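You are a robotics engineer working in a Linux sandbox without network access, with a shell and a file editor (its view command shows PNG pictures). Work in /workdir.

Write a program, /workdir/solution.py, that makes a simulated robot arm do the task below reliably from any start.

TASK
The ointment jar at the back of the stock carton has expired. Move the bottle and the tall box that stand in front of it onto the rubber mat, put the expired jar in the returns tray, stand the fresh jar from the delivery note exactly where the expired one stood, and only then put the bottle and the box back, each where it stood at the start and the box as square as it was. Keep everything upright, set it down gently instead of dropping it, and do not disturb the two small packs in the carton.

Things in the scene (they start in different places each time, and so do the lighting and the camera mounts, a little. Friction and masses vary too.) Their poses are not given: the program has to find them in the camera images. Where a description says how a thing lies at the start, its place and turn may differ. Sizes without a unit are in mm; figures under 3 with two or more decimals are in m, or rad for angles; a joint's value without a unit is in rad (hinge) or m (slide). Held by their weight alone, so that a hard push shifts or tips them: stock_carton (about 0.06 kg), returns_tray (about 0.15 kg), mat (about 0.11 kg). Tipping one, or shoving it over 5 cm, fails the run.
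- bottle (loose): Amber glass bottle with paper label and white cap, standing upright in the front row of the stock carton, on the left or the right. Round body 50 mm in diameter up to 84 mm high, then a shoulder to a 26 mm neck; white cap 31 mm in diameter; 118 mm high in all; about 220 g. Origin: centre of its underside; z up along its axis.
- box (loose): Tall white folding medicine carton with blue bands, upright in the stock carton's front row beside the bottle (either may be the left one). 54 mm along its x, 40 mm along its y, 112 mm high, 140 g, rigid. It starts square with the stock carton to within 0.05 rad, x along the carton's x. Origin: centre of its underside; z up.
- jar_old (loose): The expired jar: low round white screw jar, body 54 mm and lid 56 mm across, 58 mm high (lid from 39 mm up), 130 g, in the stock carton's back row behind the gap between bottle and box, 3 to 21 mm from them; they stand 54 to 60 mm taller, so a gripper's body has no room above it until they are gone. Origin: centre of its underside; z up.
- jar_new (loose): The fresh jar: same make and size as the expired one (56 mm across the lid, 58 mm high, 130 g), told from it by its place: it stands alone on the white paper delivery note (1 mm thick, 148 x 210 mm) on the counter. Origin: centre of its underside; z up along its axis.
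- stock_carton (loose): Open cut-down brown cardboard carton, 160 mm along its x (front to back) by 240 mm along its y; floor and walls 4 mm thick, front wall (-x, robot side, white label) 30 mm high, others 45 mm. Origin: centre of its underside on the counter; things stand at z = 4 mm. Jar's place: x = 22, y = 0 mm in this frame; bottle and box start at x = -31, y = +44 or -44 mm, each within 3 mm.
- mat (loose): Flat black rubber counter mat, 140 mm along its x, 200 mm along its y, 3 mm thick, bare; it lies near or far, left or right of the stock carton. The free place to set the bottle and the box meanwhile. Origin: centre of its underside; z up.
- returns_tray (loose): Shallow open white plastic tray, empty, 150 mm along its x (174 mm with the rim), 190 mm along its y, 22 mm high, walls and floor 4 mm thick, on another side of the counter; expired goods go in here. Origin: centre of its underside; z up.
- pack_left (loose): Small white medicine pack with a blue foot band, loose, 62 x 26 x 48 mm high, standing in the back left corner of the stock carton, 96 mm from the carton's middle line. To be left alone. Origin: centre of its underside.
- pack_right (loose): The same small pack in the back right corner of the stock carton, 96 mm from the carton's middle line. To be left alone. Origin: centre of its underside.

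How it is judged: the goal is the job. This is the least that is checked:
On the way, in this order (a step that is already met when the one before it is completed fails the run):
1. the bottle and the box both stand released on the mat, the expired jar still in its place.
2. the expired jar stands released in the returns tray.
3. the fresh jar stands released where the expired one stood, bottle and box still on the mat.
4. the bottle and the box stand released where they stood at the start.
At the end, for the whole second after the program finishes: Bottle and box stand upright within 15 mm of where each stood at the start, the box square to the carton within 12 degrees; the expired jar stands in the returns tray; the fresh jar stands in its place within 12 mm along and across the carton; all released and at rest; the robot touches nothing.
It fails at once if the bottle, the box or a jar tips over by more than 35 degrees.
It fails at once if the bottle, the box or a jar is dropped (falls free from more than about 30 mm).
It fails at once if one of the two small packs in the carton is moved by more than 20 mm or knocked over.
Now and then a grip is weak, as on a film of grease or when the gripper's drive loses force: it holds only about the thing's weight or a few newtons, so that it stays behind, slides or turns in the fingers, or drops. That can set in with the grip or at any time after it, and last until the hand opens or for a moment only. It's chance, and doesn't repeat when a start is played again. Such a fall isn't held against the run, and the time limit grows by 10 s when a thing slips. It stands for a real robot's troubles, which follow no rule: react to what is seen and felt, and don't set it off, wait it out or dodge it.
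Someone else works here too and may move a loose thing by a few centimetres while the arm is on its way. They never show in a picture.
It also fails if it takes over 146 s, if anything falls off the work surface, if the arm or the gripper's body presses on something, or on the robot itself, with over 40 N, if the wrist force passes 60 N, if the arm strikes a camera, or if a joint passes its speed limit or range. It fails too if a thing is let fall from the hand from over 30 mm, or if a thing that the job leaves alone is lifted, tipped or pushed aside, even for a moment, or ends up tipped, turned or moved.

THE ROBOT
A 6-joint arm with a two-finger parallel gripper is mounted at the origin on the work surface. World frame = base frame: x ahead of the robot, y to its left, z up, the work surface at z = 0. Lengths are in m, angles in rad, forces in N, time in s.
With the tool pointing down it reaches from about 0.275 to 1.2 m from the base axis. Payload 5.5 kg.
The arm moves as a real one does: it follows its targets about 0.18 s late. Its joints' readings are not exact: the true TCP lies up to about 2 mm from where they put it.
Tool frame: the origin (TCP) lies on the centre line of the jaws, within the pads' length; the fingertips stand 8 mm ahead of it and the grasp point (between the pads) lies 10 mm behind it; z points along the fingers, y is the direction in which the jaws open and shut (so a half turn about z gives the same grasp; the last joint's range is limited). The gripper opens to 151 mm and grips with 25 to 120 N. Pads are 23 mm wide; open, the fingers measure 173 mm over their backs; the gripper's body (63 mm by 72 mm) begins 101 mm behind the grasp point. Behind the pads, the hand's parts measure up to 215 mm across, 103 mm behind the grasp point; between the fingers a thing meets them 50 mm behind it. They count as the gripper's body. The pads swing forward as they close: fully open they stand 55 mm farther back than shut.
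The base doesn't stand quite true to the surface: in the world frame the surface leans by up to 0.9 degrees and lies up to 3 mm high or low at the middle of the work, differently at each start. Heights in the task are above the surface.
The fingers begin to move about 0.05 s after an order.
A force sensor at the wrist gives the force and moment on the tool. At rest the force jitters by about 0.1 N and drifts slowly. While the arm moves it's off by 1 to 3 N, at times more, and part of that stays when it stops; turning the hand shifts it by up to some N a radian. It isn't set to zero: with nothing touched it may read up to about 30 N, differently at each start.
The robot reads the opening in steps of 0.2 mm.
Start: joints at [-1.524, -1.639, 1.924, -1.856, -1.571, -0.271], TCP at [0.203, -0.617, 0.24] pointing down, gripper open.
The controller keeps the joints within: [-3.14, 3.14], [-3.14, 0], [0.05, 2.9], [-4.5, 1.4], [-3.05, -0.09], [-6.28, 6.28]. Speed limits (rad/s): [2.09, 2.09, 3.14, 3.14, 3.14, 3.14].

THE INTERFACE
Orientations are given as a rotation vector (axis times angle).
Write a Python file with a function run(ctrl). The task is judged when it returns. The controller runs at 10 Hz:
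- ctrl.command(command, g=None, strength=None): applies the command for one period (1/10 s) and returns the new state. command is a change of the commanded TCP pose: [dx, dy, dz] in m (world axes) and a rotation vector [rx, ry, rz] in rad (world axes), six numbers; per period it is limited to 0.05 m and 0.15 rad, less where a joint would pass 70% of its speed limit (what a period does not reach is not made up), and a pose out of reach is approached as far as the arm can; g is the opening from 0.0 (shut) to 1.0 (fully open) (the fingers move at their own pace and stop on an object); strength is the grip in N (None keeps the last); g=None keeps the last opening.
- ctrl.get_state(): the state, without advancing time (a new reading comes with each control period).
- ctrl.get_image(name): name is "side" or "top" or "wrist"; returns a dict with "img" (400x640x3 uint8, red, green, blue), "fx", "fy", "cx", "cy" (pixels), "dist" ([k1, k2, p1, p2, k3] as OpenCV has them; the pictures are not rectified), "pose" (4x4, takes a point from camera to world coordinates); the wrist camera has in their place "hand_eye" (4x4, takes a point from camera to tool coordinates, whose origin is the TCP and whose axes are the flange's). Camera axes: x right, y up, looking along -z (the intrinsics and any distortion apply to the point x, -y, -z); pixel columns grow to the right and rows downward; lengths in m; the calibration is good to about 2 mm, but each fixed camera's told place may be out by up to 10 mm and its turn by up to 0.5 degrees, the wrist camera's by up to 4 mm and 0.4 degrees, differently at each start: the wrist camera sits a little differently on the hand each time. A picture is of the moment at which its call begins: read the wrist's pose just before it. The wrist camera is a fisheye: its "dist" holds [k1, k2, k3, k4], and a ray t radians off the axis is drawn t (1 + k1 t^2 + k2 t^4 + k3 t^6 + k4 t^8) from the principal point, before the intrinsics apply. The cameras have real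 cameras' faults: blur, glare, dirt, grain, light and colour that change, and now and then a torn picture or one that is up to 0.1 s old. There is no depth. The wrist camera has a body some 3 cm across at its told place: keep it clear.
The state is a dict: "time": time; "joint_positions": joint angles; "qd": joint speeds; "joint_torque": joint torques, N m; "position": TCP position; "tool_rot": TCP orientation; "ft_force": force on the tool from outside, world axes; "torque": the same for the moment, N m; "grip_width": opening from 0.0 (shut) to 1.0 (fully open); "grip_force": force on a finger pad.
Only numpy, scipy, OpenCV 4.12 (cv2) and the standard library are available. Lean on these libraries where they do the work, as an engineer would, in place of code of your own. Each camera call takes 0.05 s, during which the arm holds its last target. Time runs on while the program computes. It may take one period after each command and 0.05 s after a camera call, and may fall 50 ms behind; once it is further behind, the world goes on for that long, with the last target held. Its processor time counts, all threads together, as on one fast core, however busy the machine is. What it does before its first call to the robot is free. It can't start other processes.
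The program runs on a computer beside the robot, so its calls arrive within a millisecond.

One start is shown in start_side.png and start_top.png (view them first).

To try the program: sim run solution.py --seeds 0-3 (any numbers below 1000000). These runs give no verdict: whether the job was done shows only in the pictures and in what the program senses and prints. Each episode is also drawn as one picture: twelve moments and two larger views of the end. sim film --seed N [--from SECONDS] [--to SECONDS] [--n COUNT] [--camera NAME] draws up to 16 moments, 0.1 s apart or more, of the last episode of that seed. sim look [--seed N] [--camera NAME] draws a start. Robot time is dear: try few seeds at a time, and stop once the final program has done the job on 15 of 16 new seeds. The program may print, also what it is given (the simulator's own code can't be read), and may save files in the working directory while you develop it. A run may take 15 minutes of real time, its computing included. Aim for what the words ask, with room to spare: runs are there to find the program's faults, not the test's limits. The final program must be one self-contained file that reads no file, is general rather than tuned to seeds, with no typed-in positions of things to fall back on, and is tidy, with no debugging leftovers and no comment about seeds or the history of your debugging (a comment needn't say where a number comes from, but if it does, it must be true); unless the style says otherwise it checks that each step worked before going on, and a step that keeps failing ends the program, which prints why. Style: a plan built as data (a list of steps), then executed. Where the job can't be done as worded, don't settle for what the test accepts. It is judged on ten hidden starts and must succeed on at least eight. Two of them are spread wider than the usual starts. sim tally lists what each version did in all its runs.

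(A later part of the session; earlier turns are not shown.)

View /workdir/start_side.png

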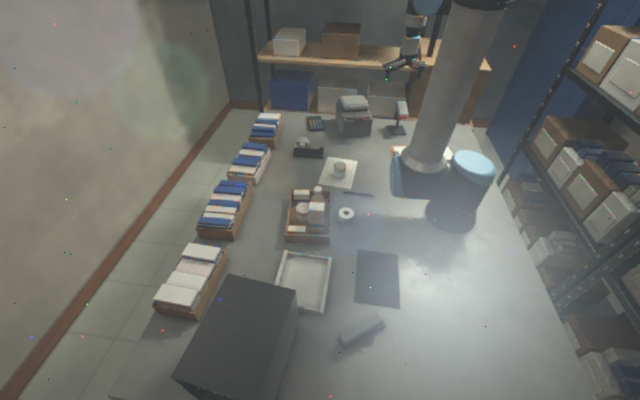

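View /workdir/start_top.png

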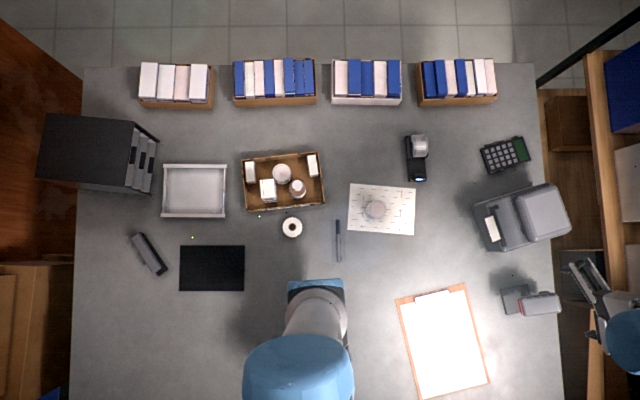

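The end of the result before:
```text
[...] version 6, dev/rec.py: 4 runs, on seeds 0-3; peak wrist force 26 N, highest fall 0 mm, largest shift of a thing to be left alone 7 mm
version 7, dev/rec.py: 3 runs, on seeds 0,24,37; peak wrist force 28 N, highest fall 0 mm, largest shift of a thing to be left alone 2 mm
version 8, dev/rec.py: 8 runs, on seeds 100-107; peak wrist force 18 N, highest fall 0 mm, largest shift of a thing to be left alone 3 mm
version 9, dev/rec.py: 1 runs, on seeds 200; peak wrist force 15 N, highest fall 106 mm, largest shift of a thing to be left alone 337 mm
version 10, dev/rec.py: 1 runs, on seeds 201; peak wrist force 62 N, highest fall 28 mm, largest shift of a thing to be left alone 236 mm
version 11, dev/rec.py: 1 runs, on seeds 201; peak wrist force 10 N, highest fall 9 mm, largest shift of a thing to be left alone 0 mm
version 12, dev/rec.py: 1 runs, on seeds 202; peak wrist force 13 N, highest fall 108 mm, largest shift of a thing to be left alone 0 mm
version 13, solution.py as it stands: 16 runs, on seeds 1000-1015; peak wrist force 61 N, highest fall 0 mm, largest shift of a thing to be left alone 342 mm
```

```bash
cd /workdir && cat dev/final1.txt dev/final2.txt | cut -c1-330; sim tally --help 2>&1 | head; sim --help 2>&1 | head -30
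```

```bash
cd /workdir && sed -n 322,795p dev/src.py
```

```text
seed 1000: ran (107.83 s, 8.18 s of it while the program computed)
  peaks (forces smoothed over 0.04 s; joint_speed as a share of its limit): {'wrist_N': 8.15, 'joint_speed': 0.42}; upsets: ['mat was moved 30 mm at 23.3 s']
  printed:
      12.8 s  done: find everything
      30.8 s  done: box onto the mat
      45.5 s  done: bottle onto the mat
      60.2 s  done: expired jar into the returns tray
      75.2 s  done: fresh jar into its place
      90.0 s  done: bottle back into the carton
     105.1 s  done: box back into the carton
    Off their places: jar_new 0.2 mm, bottle 0.6 mm, box 0.5 mm
     106.2 s  done: inspect the carton
seed 1001: ran (112.1 s, 7.8 s of it while the program computed)
  peaks (forces smoothed over 0.04 s; joint_speed as a share of its limit): {'wrist_N': 13.07, 'joint_speed': 0.46}; upsets: ['mat was moved 31 mm at 25.6 s']
  printed:
      12.9 s  done: find everything
      33.8 s  done: box onto the mat
      48.6 s  done: bottle onto the mat
      63.3 s  done: expired jar into the returns tray
      79.3 s  done: fresh jar into its place
      94.1 s  done: bottle back into the carton
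     109.2 s  done: box back into the carton
    Off their places: jar_new 0.5 mm, bottle 0.4 mm, box 0.6 mm
     110.5 s  done: inspect the carton
seed 1002: ran (107.73 s, 5.73 s of it while the program computed)
  peaks (forces smoothed over 0.04 s; joint_speed as a share of its limit): {'wrist_N': 16.15, 'joint_speed': 0.42}
  printed:
      12.6 s  done: find everything
      29.0 s  done: box onto the mat
      43.9 s  done: bottle onto the mat
      59.0 s  done: expired jar into the returns tray
      74.3 s  done: fresh jar into its place
      90.1 s  done: bottle back into the carton
     105.0 s  done: box back into the carton
    Off their places: jar_new 0.3 mm, bottle 0.4 mm, box 0.2 mm
     106.2 s  done: inspect the carton
seed 1003: ran (117.0 s, 9.25 s of it while the program computed)
  peaks (forces smoothed over 0.04 s; joint_speed as a share of its limit): {'wrist_N': 10.7, 'joint_speed': 0.49}; upsets: ['mat was moved 34 mm at 24.5 s']
  printed:
      13.3 s  done: find everything
      31.6 s  done: box onto the mat
      48.3 s  done: bottle onto the mat
      63.6 s  done: expired jar into the returns tray
      81.0 s  done: fresh jar into its place
      97.2 s  done: bottle back into the carton
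     114.0 s  done: box back into the carton
    Off their places: jar_new 0.5 mm, bottle 1.1 mm, box 0.3 mm
     115.3 s  done: inspect the carton
seed 1004: ran (109.18 s, 6.93 s of it while the program computed)
  peaks (forces smoothed over 0.04 s; joint_speed as a share of its limit): {'wrist_N': 12.54, 'joint_speed': 0.48}; upsets: ['mat was moved 32 mm at 23.0 s']
  printed:
      12.9 s  done: find everything
      30.0 s  done: box onto the mat
      44.7 s  done: bottle onto the mat
      59.2 s  done: expired jar into the returns tray
      76.1 s  done: fresh jar into its place
      91.1 s  done: bottle back into the carton
     106.3 s  done: box back into the carton
    Off their places: jar_new 0.9 mm, bottle 0.5 mm, box 0.4 mm
     107.5 s  done: inspect the carton
seed 1005: ran (105.55 s, 6.35 s of it while the program computed)
  peaks (forces smoothed over 0.04 s; joint_speed as a share of its limit): {'wrist_N': 11.52, 'joint_speed': 0.41}
  printed:
      12.9 s  done: find everything
      28.8 s  done: box onto the mat
      43.2 s  done: bottle onto the mat
      58.0 s  done: expired jar into the returns tray
      74.3 s  done: fresh jar into its place
      88.5 s  done: bottle back into the carton
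     102.7 s  done: box back into the carton
    Off their places: jar_new 0.4 mm, bottle 0.5 mm, box 0.3 mm
     103.9 s  done: inspect the carton
seed 1006: ran (119.59 s, 6.89 s of it while the program computed)
  peaks (forces smoothed over 0.04 s; joint_speed as a share of its limit): {'wrist_N': 11.67, 'joint_speed': 0.47}; upsets: ['mat was moved 27 mm at 24.1 s']
  printed:
      12.9 s  done: find everything
      32.5 s  done: box onto the mat
      46.8 s  done: bottle onto the mat
      60.8 s  done: expired jar into the returns tray
      74.4 s  fresh jar into its place: the grip on the jar_new is weak
      87.9 s  done: fresh jar into its place
     102.1 s  done: bottle back into the carton
     116.8 s  done: box back into the carton
    Off their places: jar_new 0.5 mm, bottle 0.3 mm, box 0.6 mm
     117.9 s  done: inspect the carton
seed 1007: ran (106.32 s, 8.27 s of it while the program computed)
  peaks (forces smoothed over 0.04 s; joint_speed as a share of its limit): {'wrist_N': 12.4, 'joint_speed': 0.41}; upsets: ['mat was moved 19 mm at 16.8 s']
  printed:
      12.7 s  done: find everything
      30.1 s  done: box onto the mat
      44.6 s  done: bottle onto the mat
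      59.5 s  done: expired jar into the returns tray
      74.0 s  done: fresh jar into its place
      88.5 s  done: bottle back into the carton
     103.2 s  done: box back into the carton
    Off their places: jar_new 0.1 mm, bottle 0.2 mm, box 0.4 mm
     104.5 s  done: inspect the carton
seed 1000 drawn, picture: /workdir/pics/film_39_1000.png
seed 1001 drawn, picture: /workdir/pics/film_39_1001.png
seed 1002 drawn, picture: /workdir/pics/film_39_1002.png
seed 1003 drawn, picture: /workdir/pics/film_39_1003.png
seed 1004 drawn, picture: /workdir/pics/film_39_1004.png
seed 1005 drawn, picture: /workdir/pics/film_39_1005.png
seed 1006 drawn, picture: /workdir/pics/film_39_1006.png
seed 1007 drawn, picture: /workdir/pics/film_39_1007.png
8 run
seed 1008: ran (107.05 s, 6.8 s of it while the program computed)
  peaks (forces smoothed over 0.04 s; joint_speed as a share of its limit): {'wrist_N': 11.65, 'joint_speed': 0.44}; upsets: ['mat was moved 19 mm at 22.3 s']
  printed:
      12.9 s  done: find everything
      29.6 s  done: box onto the mat
      44.7 s  done: bottle onto the mat
      59.7 s  done: expired jar into the returns tray
      75.1 s  done: fresh jar into its place
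      89.3 s  done: bottle back into the carton
     104.1 s  done: box back into the carton
    Off their places: jar_new 0.4 mm, bottle 0.4 mm, box 0.3 mm
     105.3 s  done: inspect the carton
seed 1009: ran (109.08 s, 7.03 s of it while the program computed)
  peaks (forces smoothed over 0.04 s; joint_speed as a share of its limit): {'wrist_N': 11.72, 'joint_speed': 0.42}; upsets: ['mat was moved 32 mm at 22.7 s']
  printed:
      12.7 s  done: find everything
      29.7 s  done: box onto the mat
      44.5 s  done: bottle onto the mat
      58.5 s  done: expired jar into the returns tray
      76.0 s  done: fresh jar into its place
      91.2 s  done: bottle back into the carton
     106.2 s  done: box back into the carton
    Off their places: jar_new 1.5 mm, bottle 0.5 mm, box 0.3 mm
     107.5 s  done: inspect the carton
seed 1010: ran (105.09 s, 7.49 s of it while the program computed)
  peaks (forces smoothed over 0.04 s; joint_speed as a share of its limit): {'wrist_N': 12.04, 'joint_speed': 0.44}
  printed:
      12.8 s  done: find everything
      28.9 s  done: box onto the mat
      43.3 s  done: bottle onto the mat
      57.7 s  done: expired jar into the returns tray
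      73.4 s  done: fresh jar into its place
      87.6 s  done: bottle back into the carton
     102.2 s  done: box back into the carton
    Off their places: jar_new 0.0 mm, bottle 0.2 mm, box 0.5 mm
     103.4 s  done: inspect the carton
seed 1011: ran (114.38 s, 6.78 s of it while the program computed)
  peaks (forces smoothed over 0.04 s; joint_speed as a share of its limit): {'wrist_N': 14.37, 'joint_speed': 0.46}; upsets: ['mat was moved 32 mm at 24.9 s']
  printed:
      12.6 s  done: find everything
      32.8 s  done: box onto the mat
      47.8 s  done: bottle onto the mat
      63.2 s  done: expired jar into the returns tray
      79.9 s  done: fresh jar into its place
      96.0 s  done: bottle back into the carton
     111.2 s  done: box back into the carton
    Off their places: jar_new 0.3 mm, bottle 0.3 mm, box 0.5 mm
     112.5 s  done: inspect the carton
seed 1012: stopped at 56.38 s: the force at the wrist passed 60 N (56.38 s, 5.56 s of it while the program computed)
  peaks (forces smoothed over 0.04 s; joint_speed as a share of its limit): {'wrist_N': 60.68, 'joint_speed': 0.44}
  printed:
      12.9 s  done: find everything
      28.9 s  done: box onto the mat
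      43.3 s  done: bottle onto the mat
seed 1013: ran (108.35 s, 6.85 s of it while the program computed)
  peaks (forces smoothed over 0.04 s; joint_speed as a share of its limit): {'wrist_N': 14.75, 'joint_speed': 0.41}; upsets: ['mat was moved 30 mm at 24.1 s']
  printed:
      12.8 s  done: find everything
      32.2 s  done: box onto the mat
      46.4 s  done: bottle onto the mat
      60.9 s  done: expired jar into the returns tray
      76.5 s  done: fresh jar into its place
      91.1 s  done: bottle back into the carton
     105.4 s  done: box back into the carton
    Off their places: jar_new 0.2 mm, bottle 0.1 mm, box 0.4 mm
     106.6 s  done: inspect the carton
seed 1014: ran (114.11 s, 6.71 s of it while the program computed)
  peaks (forces smoothed over 0.04 s; joint_speed as a share of its limit): {'wrist_N': 14.11, 'joint_speed': 0.41}
  printed:
      12.9 s  done: find everything
      29.1 s  done: box onto the mat
      45.4 s  done: bottle onto the mat
      61.0 s  done: expired jar into the returns tray
      78.7 s  done: fresh jar into its place
      95.0 s  done: bottle back into the carton
     111.3 s  done: box back into the carton
    Off their places: jar_new 0.5 mm, bottle 0.3 mm, box 0.3 mm
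     112.5 s  done: inspect the carton
seed 1015: ran (119.47 s, 7.87 s of it while the program computed)
  peaks (forces smoothed over 0.04 s; joint_speed as a share of its limit): {'wrist_N': 10.08, 'joint_speed': 0.47}; upsets: ['mat was moved 29 mm at 24.0 s']
  printed:
      12.5 s  done: find everything
      32.0 s  done: box onto the mat
      45.7 s  done: bottle onto the mat
      58.4 s  expired jar into the returns tray: the grip on the jar_old is weak
      71.3 s  done: expired jar into the returns tray
      87.5 s  done: fresh jar into its place
     102.2 s  done: bottle back into the carton
     116.6 s  done: box back into the carton
    Off their places: jar_new 0.8 mm, bottle 0.4 mm, box 0.4 mm
     117.8 s  done: inspect the carton
seed 1008 drawn, picture: /workdir/pics/film_47_1008.png
seed 1009 drawn, picture: /workdir/pics/film_47_1009.png
seed 1010 drawn, picture: /workdir/pics/film_47_1010.png
seed 1011 drawn, picture: /workdir/pics/film_47_1011.png
seed 1012 drawn, picture: /workdir/pics/film_47_1012.png
seed 1013 drawn, picture: /workdir/pics/film_47_1013.png
seed 1014 drawn, picture: /workdir/pics/film_47_1014.png
seed 1015 drawn, picture: /workdir/pics/film_47_1015.png
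8 run
usage: sim tally [-h] [program]

positional arguments:
  program

options:
  -h, --help  show this help message and exit
usage: sim [-h] {run,look,film,tally} ...

positional arguments:
  {run,look,film,tally}

options:
  -h, --help            show this help message and exit
```

```text
        x = least_squares(residuals, x, max_nfev=5, ftol=1e-3).x
    confirmed = strength * (abs(misses(x)) < 1.2)
    scores = []
    for j, shape in enumerate(shapes):
        main = (shape_of == j) & (rows[:, WEIGHT] > FAINT)
        expected = np.maximum(confirmed, 1 - 0.7 * clipped)[main].sum()      # burnt-out parts say little
        scores.append(confirmed[main].sum() / max(expected, 0.35 * (shape.edges[:, WEIGHT] > FAINT).sum()))
    return x[:-1] * spread, np.array(scores)


def search(views, mount, shape, height, centre, reach, yaws, cell, occluders=(), count=5):
    """Best matches (x, y, yaw) of the shape's top outline in the pictures, laid flat at its height."""
    margin = int(np.linalg.norm(shape.outline, axis=1).max() / cell) + 3
    nx, ny = np.broadcast_to(np.asarray(reach) / cell, 2).astype(int) + margin
    x, y = np.meshgrid(centre[0] + cell * np.arange(-nx, nx + 1), centre[1] + cell * np.arange(-ny, ny + 1))
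    grid = np.dstack([x, y, height(x, y)])
    coarse = grid[::4, ::4]
    # Slopes are complex numbers; where the sign of the contrast is unknown, squaring them drops it.
    slopes, cover = np.zeros(x.shape, np.complex64), np.zeros(x.shape, np.float32)
    for view in views:
        camera = view.camera(mount)
        seen = view.sees(camera, coarse.reshape(-1, 3), occluders).reshape(coarse.shape[:2])
        seen = cv2.resize(seen.astype(np.float32), x.shape[::-1])
        flat = cv2.GaussianBlur(view.colours(camera, grid), (0, 0), 0.8)
        slope = (cv2.Sobel(flat, -1, 1, 0) + 1j * cv2.Sobel(flat, -1, 0, 1)) / 8
        if shape.cue:
            slope = shape.cue[0] * slope[..., 0] + shape.cue[1] * slope[..., 1]
            slopes += seen * slope / (abs(slope) + 4 * view.grain)
        else:
            slopes += seen * (slope ** 2).sum(2) / ((abs(slope) ** 2).sum(2) + (3 * view.grain) ** 2)
        cover += seen
    size = [fft.next_fast_len(n) for n in x.shape]
    spectrum = fft.fft2(slopes / np.maximum(cover, 1), size)
    rows = edge(shape.outline, 0, LIGHTER, spacing=cell / MM)
    if shape.outline is TRAY.outline:
        rows = np.vstack([rows, edge(TRAY_INSIDE, 0, DARKER, spacing=cell / MM)])
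    scores = []
    for yaw in yaws:
        template = np.zeros(size, np.complex64)
        column, row = np.round(turned(rows[:, :2], yaw) / cell).astype(int).T
        slope = rows[:, CONTRAST].sum(1) * (turned(rows[:, INWARD][:, :2], yaw) @ [1, 1j])
        np.add.at(template, (row, column), slope if shape.cue else slope ** 2)
        scores.append(fft.ifft2(spectrum * fft.fft2(template).conj()).real[:x.shape[0], :x.shape[1]])
    inner = np.s_[margin:-margin, margin:-margin]
    best_yaw, score, x, y = np.argmax(scores, 0)[inner], np.max(scores, 0)[inner], x[inner], y[inner]
    peaks = np.argwhere(score == cv2.dilate(score, np.ones((9, 9))))
    peaks = peaks[np.argsort(-score[tuple(peaks.T)])[:count]]
    return [(x[r, c], y[r, c], yaws[best_yaw[r, c]]) for r, c in peaks]


# ---------------------------------------------------------------- what is known of the scene

WORK_MIDDLE, WORK_REACH = np.array([0.5, 0.0]), np.array([0.31, 0.52])     # the part of the counter searched
FLOOR = {None: 0, "carton": 4 * MM, "tray": 4 * MM, "mat": 3 * MM, "note": 1 * MM}
# The share of a thing's edges that the pictures must confirm: to look no further, to believe that
# it has moved, and to believe that it is still where it was.
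SURE, LIKELY, PLAUSIBLE = 0.92, 0.56, 0.44


@dataclass
class Thing:
    shape: Shape
    xy: np.ndarray
    yaw: float
    support: str = None
    score: float = 0.0

    def to_world(self, local):
        return self.xy + turned(local, self.yaw)

    def to_local(self, xy):
        return turned(xy - self.xy, -self.yaw)

    def covers(self, xy, margin=0):
        return (abs(self.to_local(xy)) < self.shape.outline.max(0) - margin).all()


class Scene:
    """The things, the lie of the counter and the wrist camera's true mounting."""

    def __init__(self):
        self.things = {}
        self.mount = np.zeros(6)
        self.counter = np.zeros(3)      # height at the middle of the work, slopes along x and y
        self.height_doubt = 5 * MM
        self.floor = dict(FLOOR)

    def height(self, x, y, counter=None):
        level, slope_x, slope_y = self.counter if counter is None else counter
        return level + slope_x * (x - WORK_MIDDLE[0]) + slope_y * (y - WORK_MIDDLE[1])

    def pose(self, thing, dx=0, dy=0, dz=0, turn=0, counter=None):
        counter = self.counter if counter is None else counter
        x, y = thing.xy + (dx, dy)
        z = self.height(x, y, counter) + self.floor[thing.support] + dz
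        return frame((x, y, z), (counter[2], -counter[1], 0)) @ frame(rotvec=(0, 0, thing.yaw + turn))

    def solids(self, *but):
        return [(self.pose(thing), thing.shape.solids) for name, thing in self.things.items()
                if name not in but and thing.shape.solids]

    def clearance(self, points, *but):
        """Roughly the least distance from the points to any thing not named."""
        return min((apply(np.linalg.inv(pose), points) @ solid[:, :3].T - solid[:, 3]).max(1).min() - MM
                   for pose, solids in self.solids(*but) for solid in solids)

    def contents(self, support):
        return [name for name, thing in self.things.items() if thing.support == support]

    def support_at(self, xy):
        return next((name for name in FLOOR if name in self.things and self.things[name].covers(xy)), None)

    def refined(self, thing, views, occluders=()):
        """A copy of the thing, pulled onto the edges near it and scored."""
        spread = [6 * MM, 6 * MM, self.height_doubt, 0 if thing.shape.round else 0.08]
        change, scores = fit(views, [thing.shape], lambda p: (self.mount, [self.pose(thing, *p)]), spread, occluders,
                             reaches=(8, 4, 2, 2) if thing.shape.cue else (5, 3, 2))
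        return replace(thing, xy=thing.xy + change[:2], yaw=thing.yaw + change[3], score=scores[0])

    def roughness(self, thing, views, occluders):
        """The fine detail on a jar's top: a lid has next to none, unlike a tape roll or printed paper."""
        radius = 0.75 * thing.shape.outline.max()
        x, y = np.meshgrid(*[np.arange(-radius, radius, MM)] * 2)
        points = apply(self.pose(thing), np.dstack([x, y, np.full_like(x, thing.shape.height)]))
        detail = [0]
        for view in views:
            camera = view.camera(self.mount)
            seen = view.sees(camera, points.reshape(-1, 3), occluders).reshape(x.shape) & (np.hypot(x, y) < radius)
            colours = view.colours(camera, points)
            mask = seen.astype(np.float32)[..., None].repeat(2, 2)
            smooth = cv2.GaussianBlur(colours * mask, (0, 0), 2) / (cv2.GaussianBlur(mask, (0, 0), 2) + 1e-6)
            fine = np.linalg.norm(colours - smooth, axis=2)
            detail.extend(fine[seen] / colours[..., 0].mean())
        return np.sqrt(np.mean(np.square(detail)))

    def stands_out(self, thing, views):
        """Whether a thing with a cue is as much darker, lighter or browner than the counter as it should be."""
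        if not thing.shape.cue:
            return True
        rows = edge(thing.shape.outline, 0, spacing=10)
        steps = []
        for view in views:
            camera = view.camera(self.mount)
            rings = np.array([apply(self.pose(thing), rows[:, POINT] + d * MM * rows[:, INWARD]) for d in (25, -25)])
            inside, outside = view.colours(camera, rings) @ thing.shape.cue
            steps.extend((inside - outside)[view.sees(camera, rings[0]) & view.sees(camera, rings[1])])
        return len(steps) > 0 and np.percentile(steps, 65) > 0.03

    def candidates(self, thing, views, reach, turn, cell, occluders=()):
        """Refined poses of the thing within reach and turn of its present one."""
        shape = thing.shape
        step = 2 * cell / np.linalg.norm(shape.outline, axis=1).max()
        yaws = thing.yaw + (np.zeros(1) if shape.round else np.arange(-turn, turn, step))
        top = self.floor[thing.support] + shape.height
        places = search(views, self.mount, shape, lambda x, y: self.height(x, y) + top,
                        thing.xy, reach, yaws, cell, occluders)
        found = [self.refined(replace(thing, xy=np.array([x, y]), yaw=yaw), views, occluders) for x, y, yaw in places]
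        if shape is JAR:
            for other in found:
                other.score /= 1 + (self.roughness(other, views, occluders) / 0.022) ** 4
        return [other for other in found if self.stands_out(other, views)]

    def laden(self, name):
        """The thing's shape with all that stands on it; the packs, which stay put, lend it their edges."""
        shape = self.things[name].shape
        solids, edges = list(shape.solids), [shape.edges]
        for rider in (self.things[n] for n in self.contents(name)):
            pose = np.linalg.inv(self.pose(self.things[name])) @ self.pose(rider)
            for solid in rider.shape.solids:
                normals = solid[:, :3] @ pose[:3, :3].T
                solids.append(np.c_[normals, solid[:, 3] + normals @ pose[:3, 3]])
            if rider.shape is PACK:
                rows = PACK.edges
                edges.append(np.c_[apply(pose, rows[:, POINT]), rows[:, INWARD] @ pose[:3, :3].T,
                                   rows[:, ALONG] @ pose[:3, :3].T, rows[:, CONTRAST], rows[:, WEIGHT]])
        return replace(shape, solids=tuple(solids), edges=np.vstack(edges))

    def locate(self, name, views, reach=0.07, occluders=()):
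        """Update a thing from the pictures, seeking it within reach if it has moved. True if it was seen."""
        old = self.things[name]
        sought = replace(old, shape=self.laden(name)) if self.contents(name) else old
        occluders = [*self.solids(name, *self.contents(name)), *occluders]
        best = self.refined(sought, views, occluders)
        if best.score < SURE:
            turn, cell = (0.4, 2.5 * MM) if old.shape.cue else (np.pi / 2, 1.5 * MM)
            others = self.candidates(sought, views, reach, turn, cell, occluders)
            other = max(others, key=lambda thing: thing.score, default=best)
            if other.score > max(0.75 * best.score + 0.25, LIKELY):
                best = other
        best.shape = old.shape
        print("   ", name, np.round((best.xy - old.xy) / MM, 1), round(best.yaw - old.yaw, 3), round(best.score, 2))  # DEV
        if best.score < PLAUSIBLE:
            return False
        self.things[name] = best
        for rider in (self.things[n] for n in self.contents(name)):
            rider.xy, rider.yaw = best.to_world(old.to_local(rider.xy)), rider.yaw + best.yaw - old.yaw
        return True

    def calibrate(self, views, reaches):
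        """Adjust camera mount, counter and all things together to pictures taken from several sides."""
        things = list(self.things.values())
        spread = [3 * MM] * 3 + [0.005, 0.005, 0.01] + [3 * MM, 0.01, 0.01]
        for thing in things:
            spread += [6 * MM, 6 * MM, 0 if thing.shape.round else 0.05]

        def model(p):
            return self.mount + p[:6], [self.pose(thing, dx, dy, 0, turn, self.counter + p[6:9])
                                        for thing, (dx, dy, turn) in zip(things, p[9:].reshape(-1, 3))]

        change, scores = fit(views, [thing.shape for thing in things], model, spread, reaches=reaches)
        self.mount, self.counter = self.mount + change[:6], self.counter + change[6:9]
        for thing, (dx, dy, turn), score in zip(things, change[9:].reshape(-1, 3), scores):
            thing.xy, thing.yaw, thing.score = thing.xy + (dx, dy), thing.yaw + turn, score
        print("mount", self.mount, "counter", self.counter, {n: round(t.score, 2) for n, t in self.things.items()})  # DEV


# ---------------------------------------------------------------- the arm

PERIOD = 0.1
GRIP_FORCE, WEAK_GRIP_FORCE, BUMP_FORCE, TOUCH_FORCE = 25, 18, 10, 2.5


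class Arm:
    def __init__(self, ctrl):
        self.ctrl = ctrl
        self.state = ctrl.get_state()
        self.target = self.tool
        self.gripped = None             # the opening at which something is held

    @property
    def tool(self):
        return frame(self.state["position"], self.state["tool_rot"])

    @property
    def opening(self):
        return self.state["grip_width"] * MAX_OPENING

    @property
    def pinching(self):
        """Whether there is something between the pads."""
        return self.opening > 15 * MM and self.state["grip_force"] > 0.1

    @property
    def weak(self):
        """Whether the pads press on the held thing far less than they should."""
        return bool(self.gripped) and self.state["grip_force"] < WEAK_GRIP_FORCE

    def tick(self, target=None, opening=None):
        """Spend one period heading for the target, and notice if the held thing is lost."""
        target = self.target if target is None else target
        change = np.r_[target[:3, 3] - self.target[:3, 3], turn_between(self.target, target)]
        self.state = self.ctrl.command(change, None if opening is None else opening / MAX_OPENING, GRIP_FORCE)
        self.target = target
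        if self.gripped and (self.opening < self.gripped - 4 * MM or not self.pinching):
            self.gripped = None
            raise StepFailed("it slipped in the fingers")

    def settle(self):
        for _ in range(12):
            if abs(self.state["qd"]).max() < 0.008:
                return
            self.tick()

    def move(self, goal, speed=0.45, opening=None, guarded=False, wait=True):
        """Go smoothly to the goal, swinging round the base; if guarded, back off from a bump."""
        start = self.target
        ends = np.array([[np.hypot(*p[:2]), np.arctan2(p[1], p[0]), p[2]] for p in (start[:3, 3], goal[:3, 3])])
        swing, turn = ends[1, 1] - ends[0, 1], turn_between(start, goal)
        distance = np.hypot(np.linalg.norm((ends[1] - ends[0])[::2]), swing * ends[:, 0].max())
        duration = max(1.5 * distance / speed, np.sqrt(4 * distance), 1.3 * abs(swing),
                       1.1 * np.linalg.norm(turn), 0.8 * np.linalg.norm(turn - (0, 0, swing)))
        if self.weak:
            duration *= 1.4
        free = self.state["ft_force"]
        for t in np.linspace(0, 1, int(duration / PERIOD) + 2)[1:]:
            share = t * t * (3 - 2 * t)
            radius, angle, z = ends[0] + share * (ends[1] - ends[0])
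            pose = frame(rotvec=share * turn) @ start
            pose[:3, 3] = radius * np.cos(angle), radius * np.sin(angle), z
            self.tick(pose, opening)
            if guarded and np.linalg.norm(self.state["ft_force"] - free) > BUMP_FORCE:
                self.tick(raised(self.tool, 10 * MM))
                raise StepFailed("the hand met something on the way down")
        if wait:
            self.settle()
            if np.linalg.norm(self.tool[:3, 3] - goal[:3, 3]) > 2 * MM:
                # The controller does not make up what it could not follow.
                self.target = self.tool
                self.tick(goal)
                self.settle()

    def rise_to(self, z, **options):
        if self.target[2, 3] < z - MM:
            self.move(raised(self.target, z - self.target[2, 3]), **options)

    def touch_down(self, travel):
        """Creep down until the wrist feels the support. True if it did within the travel."""
        free = self.state["ft_force"][2]
        step = 0.4 * MM if travel < 25 * MM else 0.8 * MM
        for _ in range(int(travel / step)):
            self.tick(raised(self.target, -step))
            if self.state["ft_force"][2] - free > TOUCH_FORCE:
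                self.tick(raised(self.target, self.tool[2, 3] - self.target[2, 3] + step))
                return True
        return False

    def set_opening(self, opening=None):
        """Move the fingers and wait until they stop."""
        self.gripped = None
        self.tick(opening=opening)
        for _ in range(15):
            before = self.opening
            self.tick()
            if abs(self.opening - before) < 0.5 * MM:
                break

    def view(self):
        self.state = self.ctrl.get_state()
        return View([self.ctrl.get_image("wrist") for _ in range(3)], self.tool, self.opening)


# ---------------------------------------------------------------- the job

SURVEY_POINTS = [(0.44, -0.17, 0.55), (0.44, 0.21, 0.55), (0.70, 0.02, 0.55)]
SURVEY_SHIFTS = [(0, 0, 0), (-0.07, 0.06, -0.05), (0.05, -0.08, -0.1)]
TRAVEL_HEIGHT = 0.16            # of the empty hand's TCP, or of a held thing's underside, above the counter
FINGER_ROOM = 12 * MM           # on either side of a thing
LEAST_RADIUS = 0.3              # of a viewpoint from the base axis
ATTEMPTS = 4

# Places in the frames of carton and mat; the left one where there are two.
JAR_PLACE, FRONT_PLACE, PACK_PLACE = np.array([22, 0]) * MM, np.array([-31, 44]) * MM, np.array([45, 96]) * MM
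MAT_PLACE = np.array([0, 55]) * MM

# Height of the fingertips above each thing's underside when it is gripped.
TIP_HEIGHT = {"box": 77 * MM, "bottle": 60 * MM, "jar_old": 20 * MM, "jar_new": 20 * MM}


def grip_width(shape, turn):
    """The thing's width between the pads, with the hand turned so far against it."""
    if shape is BOX:
        return 40 * MM if abs(np.cos(turn)) > 0.7 else 54 * MM
    return 50 * MM if shape is BOTTLE else 56 * MM


@dataclass
class Held:
    name: str
    shape: Shape
    width: float                # between the pads when it was gripped
    pose: np.ndarray            # in the tool frame
    first_shift: np.ndarray = 0     # what the camera made of it before it was lifted
    first_score: float = 0
    slid: float = 0             # how far it has slid down since
    astray: bool = False        # whether it has shifted so that its pose is only a cautious guess

    def shifted(self, shift):
        x, y, slide, tilt = shift
        return frame((x, y, slide), (0, tilt, 0)) @ self.pose


class Job:
    def __init__(self, ctrl):
        self.arm, self.scene = Arm(ctrl), Scene()
        self.things = self.scene.things
        self.survey_shifts = itertools.cycle(SURVEY_SHIFTS)
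        self.home = {}                  # each thing's place and turn in the carton's frame
        self.held = None

    # -- looking

    def above(self, xy, height, yaw):
        return pointing_down((*xy, self.scene.height(*xy) + height), yaw)

    def rise(self, height=TRAVEL_HEIGHT, **options):
        """Go straight up until the hand, or what it holds, is that high above the counter."""
        hanging = self.held.pose[2, 3] if self.held else 0
        self.arm.rise_to(self.scene.height(*self.arm.target[:2, 3]) + height + hanging, **options)

    def look_at(self, xy, yaw, height=0.22):
        """A picture with the place well clear of the fingers."""
        xy = xy + turned((0.01 - 0.1 * height, 0), yaw)
        xy *= max(1, LEAST_RADIUS / np.linalg.norm(xy))
        self.arm.move(self.above(xy, height, yaw), opening=None if self.held else MAX_OPENING)
        return self.arm.view()

    def find_everything(self):
        """Start afresh and measure the whole scene; each new try looks from other points."""
        self.scene = Scene()
        self.things = self.scene.things
        self.rise(0.36, opening=MAX_OPENING, wait=False)
        shift = next(self.survey_shifts)
        overview = []
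        for point in SURVEY_POINTS:
            self.arm.move(pointing_down(np.add(point, shift), 0))
            overview.append(self.arm.view())
        # Until the camera is calibrated its pictures disagree a little, so each is asked on its own.
        carton = max(self.sightings("carton", CARTON, overview, np.pi / 3, least=0.2),
                     key=lambda thing: sum(self.scene.refined(thing, [view]).score for view in overview))
        self.things["carton"] = carton
        close_ups = [self.look_at(carton.xy, carton.yaw + turn) for turn in (np.pi / 2, 0)]
        self.take_stock(overview, close_ups)
        self.map_counter(overview, close_ups)

    def sightings(self, name, shape, overview, turn=np.pi / 2, least=PLAUSIBLE):
        found = self.scene.candidates(Thing(shape, WORK_MIDDLE, 0), overview, WORK_REACH, turn, 4 * MM)
        print(name, [(np.round(t.xy, 3), round(t.yaw, 2), round(t.score, 2)) for t in found])  # DEV
        found = [thing for thing in found if thing.score > least]
        if not found:
            raise StepFailed(f"the {name} is not to be seen")
        return found

    def take_stock(self, overview, close_ups):
        """Measure what stands in the carton; seeing it from two sides also calibrates the camera."""
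        square_on, first_seen = close_ups[-1:], self.things["carton"].xy
        if not self.scene.locate("carton", square_on) or np.linalg.norm(self.things["carton"].xy - first_seen) > 0.015:
            raise StepFailed("the carton is not where it was first seen")
        carton = self.things["carton"]

        def found(shape, place):
            return self.scene.refined(Thing(shape, carton.to_world(place), carton.yaw, "carton"), square_on)

        rows = {side: (found(BOTTLE, FRONT_PLACE * (1, side)), found(BOX, FRONT_PLACE * (1, -side)))
                for side in (1, -1)}
        side = max(rows, key=lambda s: rows[s][0].score + rows[s][1].score)
        self.things.update(bottle=rows[side][0], box=rows[side][1], jar_old=found(JAR, JAR_PLACE),
                           pack_left=found(PACK, PACK_PLACE), pack_right=found(PACK, PACK_PLACE * (1, -1)))
        places = {"box": FRONT_PLACE * (1, -side), "bottle": FRONT_PLACE * (1, side), "jar_old": JAR_PLACE}
        for name in self.scene.contents("carton"):
            self.scene.locate(name, square_on, reach=0.04 if name in places else 0.02)
        self.scene.calibrate(overview + close_ups, reaches=(10, 6, 3))
        for name, stated in places.items():
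            thing = self.things[name]
            if min(self.scene.refined(thing, [view]).score for view in close_ups) < PLAUSIBLE:
                raise StepFailed(f"the {name} is not to be seen in the carton")
            place, turn = carton.to_local(thing.xy), wrap(thing.yaw - carton.yaw, np.pi)
            # A thing well off its stated place has been moved since the start.
            self.home[name] = (place, turn) if abs(place - stated).max() < 7 * MM else (stated, 0)
        self.home["jar_new"] = self.home["jar_old"]
        print("home", self.home)  # DEV

    def map_counter(self, overview, close_ups):
        """Find tray, note, mat and fresh jar, and from them the lie of the counter."""
        shapes = {"tray": TRAY, "note": NOTE, "mat": MAT}
        options = [self.sightings(name, shape, overview) for name, shape in shapes.items()]
        layouts = [layout for layout in itertools.product(*options)
                   if all(np.linalg.norm(a.xy - b.xy) > 0.11
                          for a, b in itertools.combinations((*layout, self.things["carton"]), 2))]
        if not layouts:
            raise StepFailed("tray, note and mat cannot be told apart")
        self.things.update(zip(shapes, max(layouts, key=lambda layout: sum(thing.score for thing in layout))))
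        jars = self.scene.candidates(Thing(JAR, self.things["note"].xy, 0, "note"), overview, 0.08, 0, 1.5 * MM)
        self.things["jar_new"] = max(jars, key=lambda jar: jar.score)
        print("jars", [(np.round(t.xy - self.things["note"].xy, 3), round(t.score, 2)) for t in jars])  # DEV
        if self.things["jar_new"].score < PLAUSIBLE:
            raise StepFailed("there is no jar to be seen on the note")
        self.scene.calibrate(overview + close_ups, reaches=(4, 2))
        self.scene.height_doubt = 1 * MM

    def update(self, support, views, but=None):
        """Look again at a support and the goods on it. True if the support was seen."""
        held = [(views[0].tool @ self.held.pose, self.held.shape.solids)] if self.held else []
        seen = self.scene.locate(support, views, occluders=held)
        for name in self.scene.contents(support):
            if name in TIP_HEIGHT and name != but:
                self.scene.locate(name, views, occluders=held)
        return seen

    def seek_support(self, name):
        """Draw back, so that the held thing hides none of the support, and look for it again."""
        self.rise(speed=0.3, wait=False)
        yaw = yaw_of(self.arm.target)
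        view = self.look_at(self.things[name].xy - turned((0.04, 0), yaw), yaw, 0.34)
        if not self.update(name, [view]):
```

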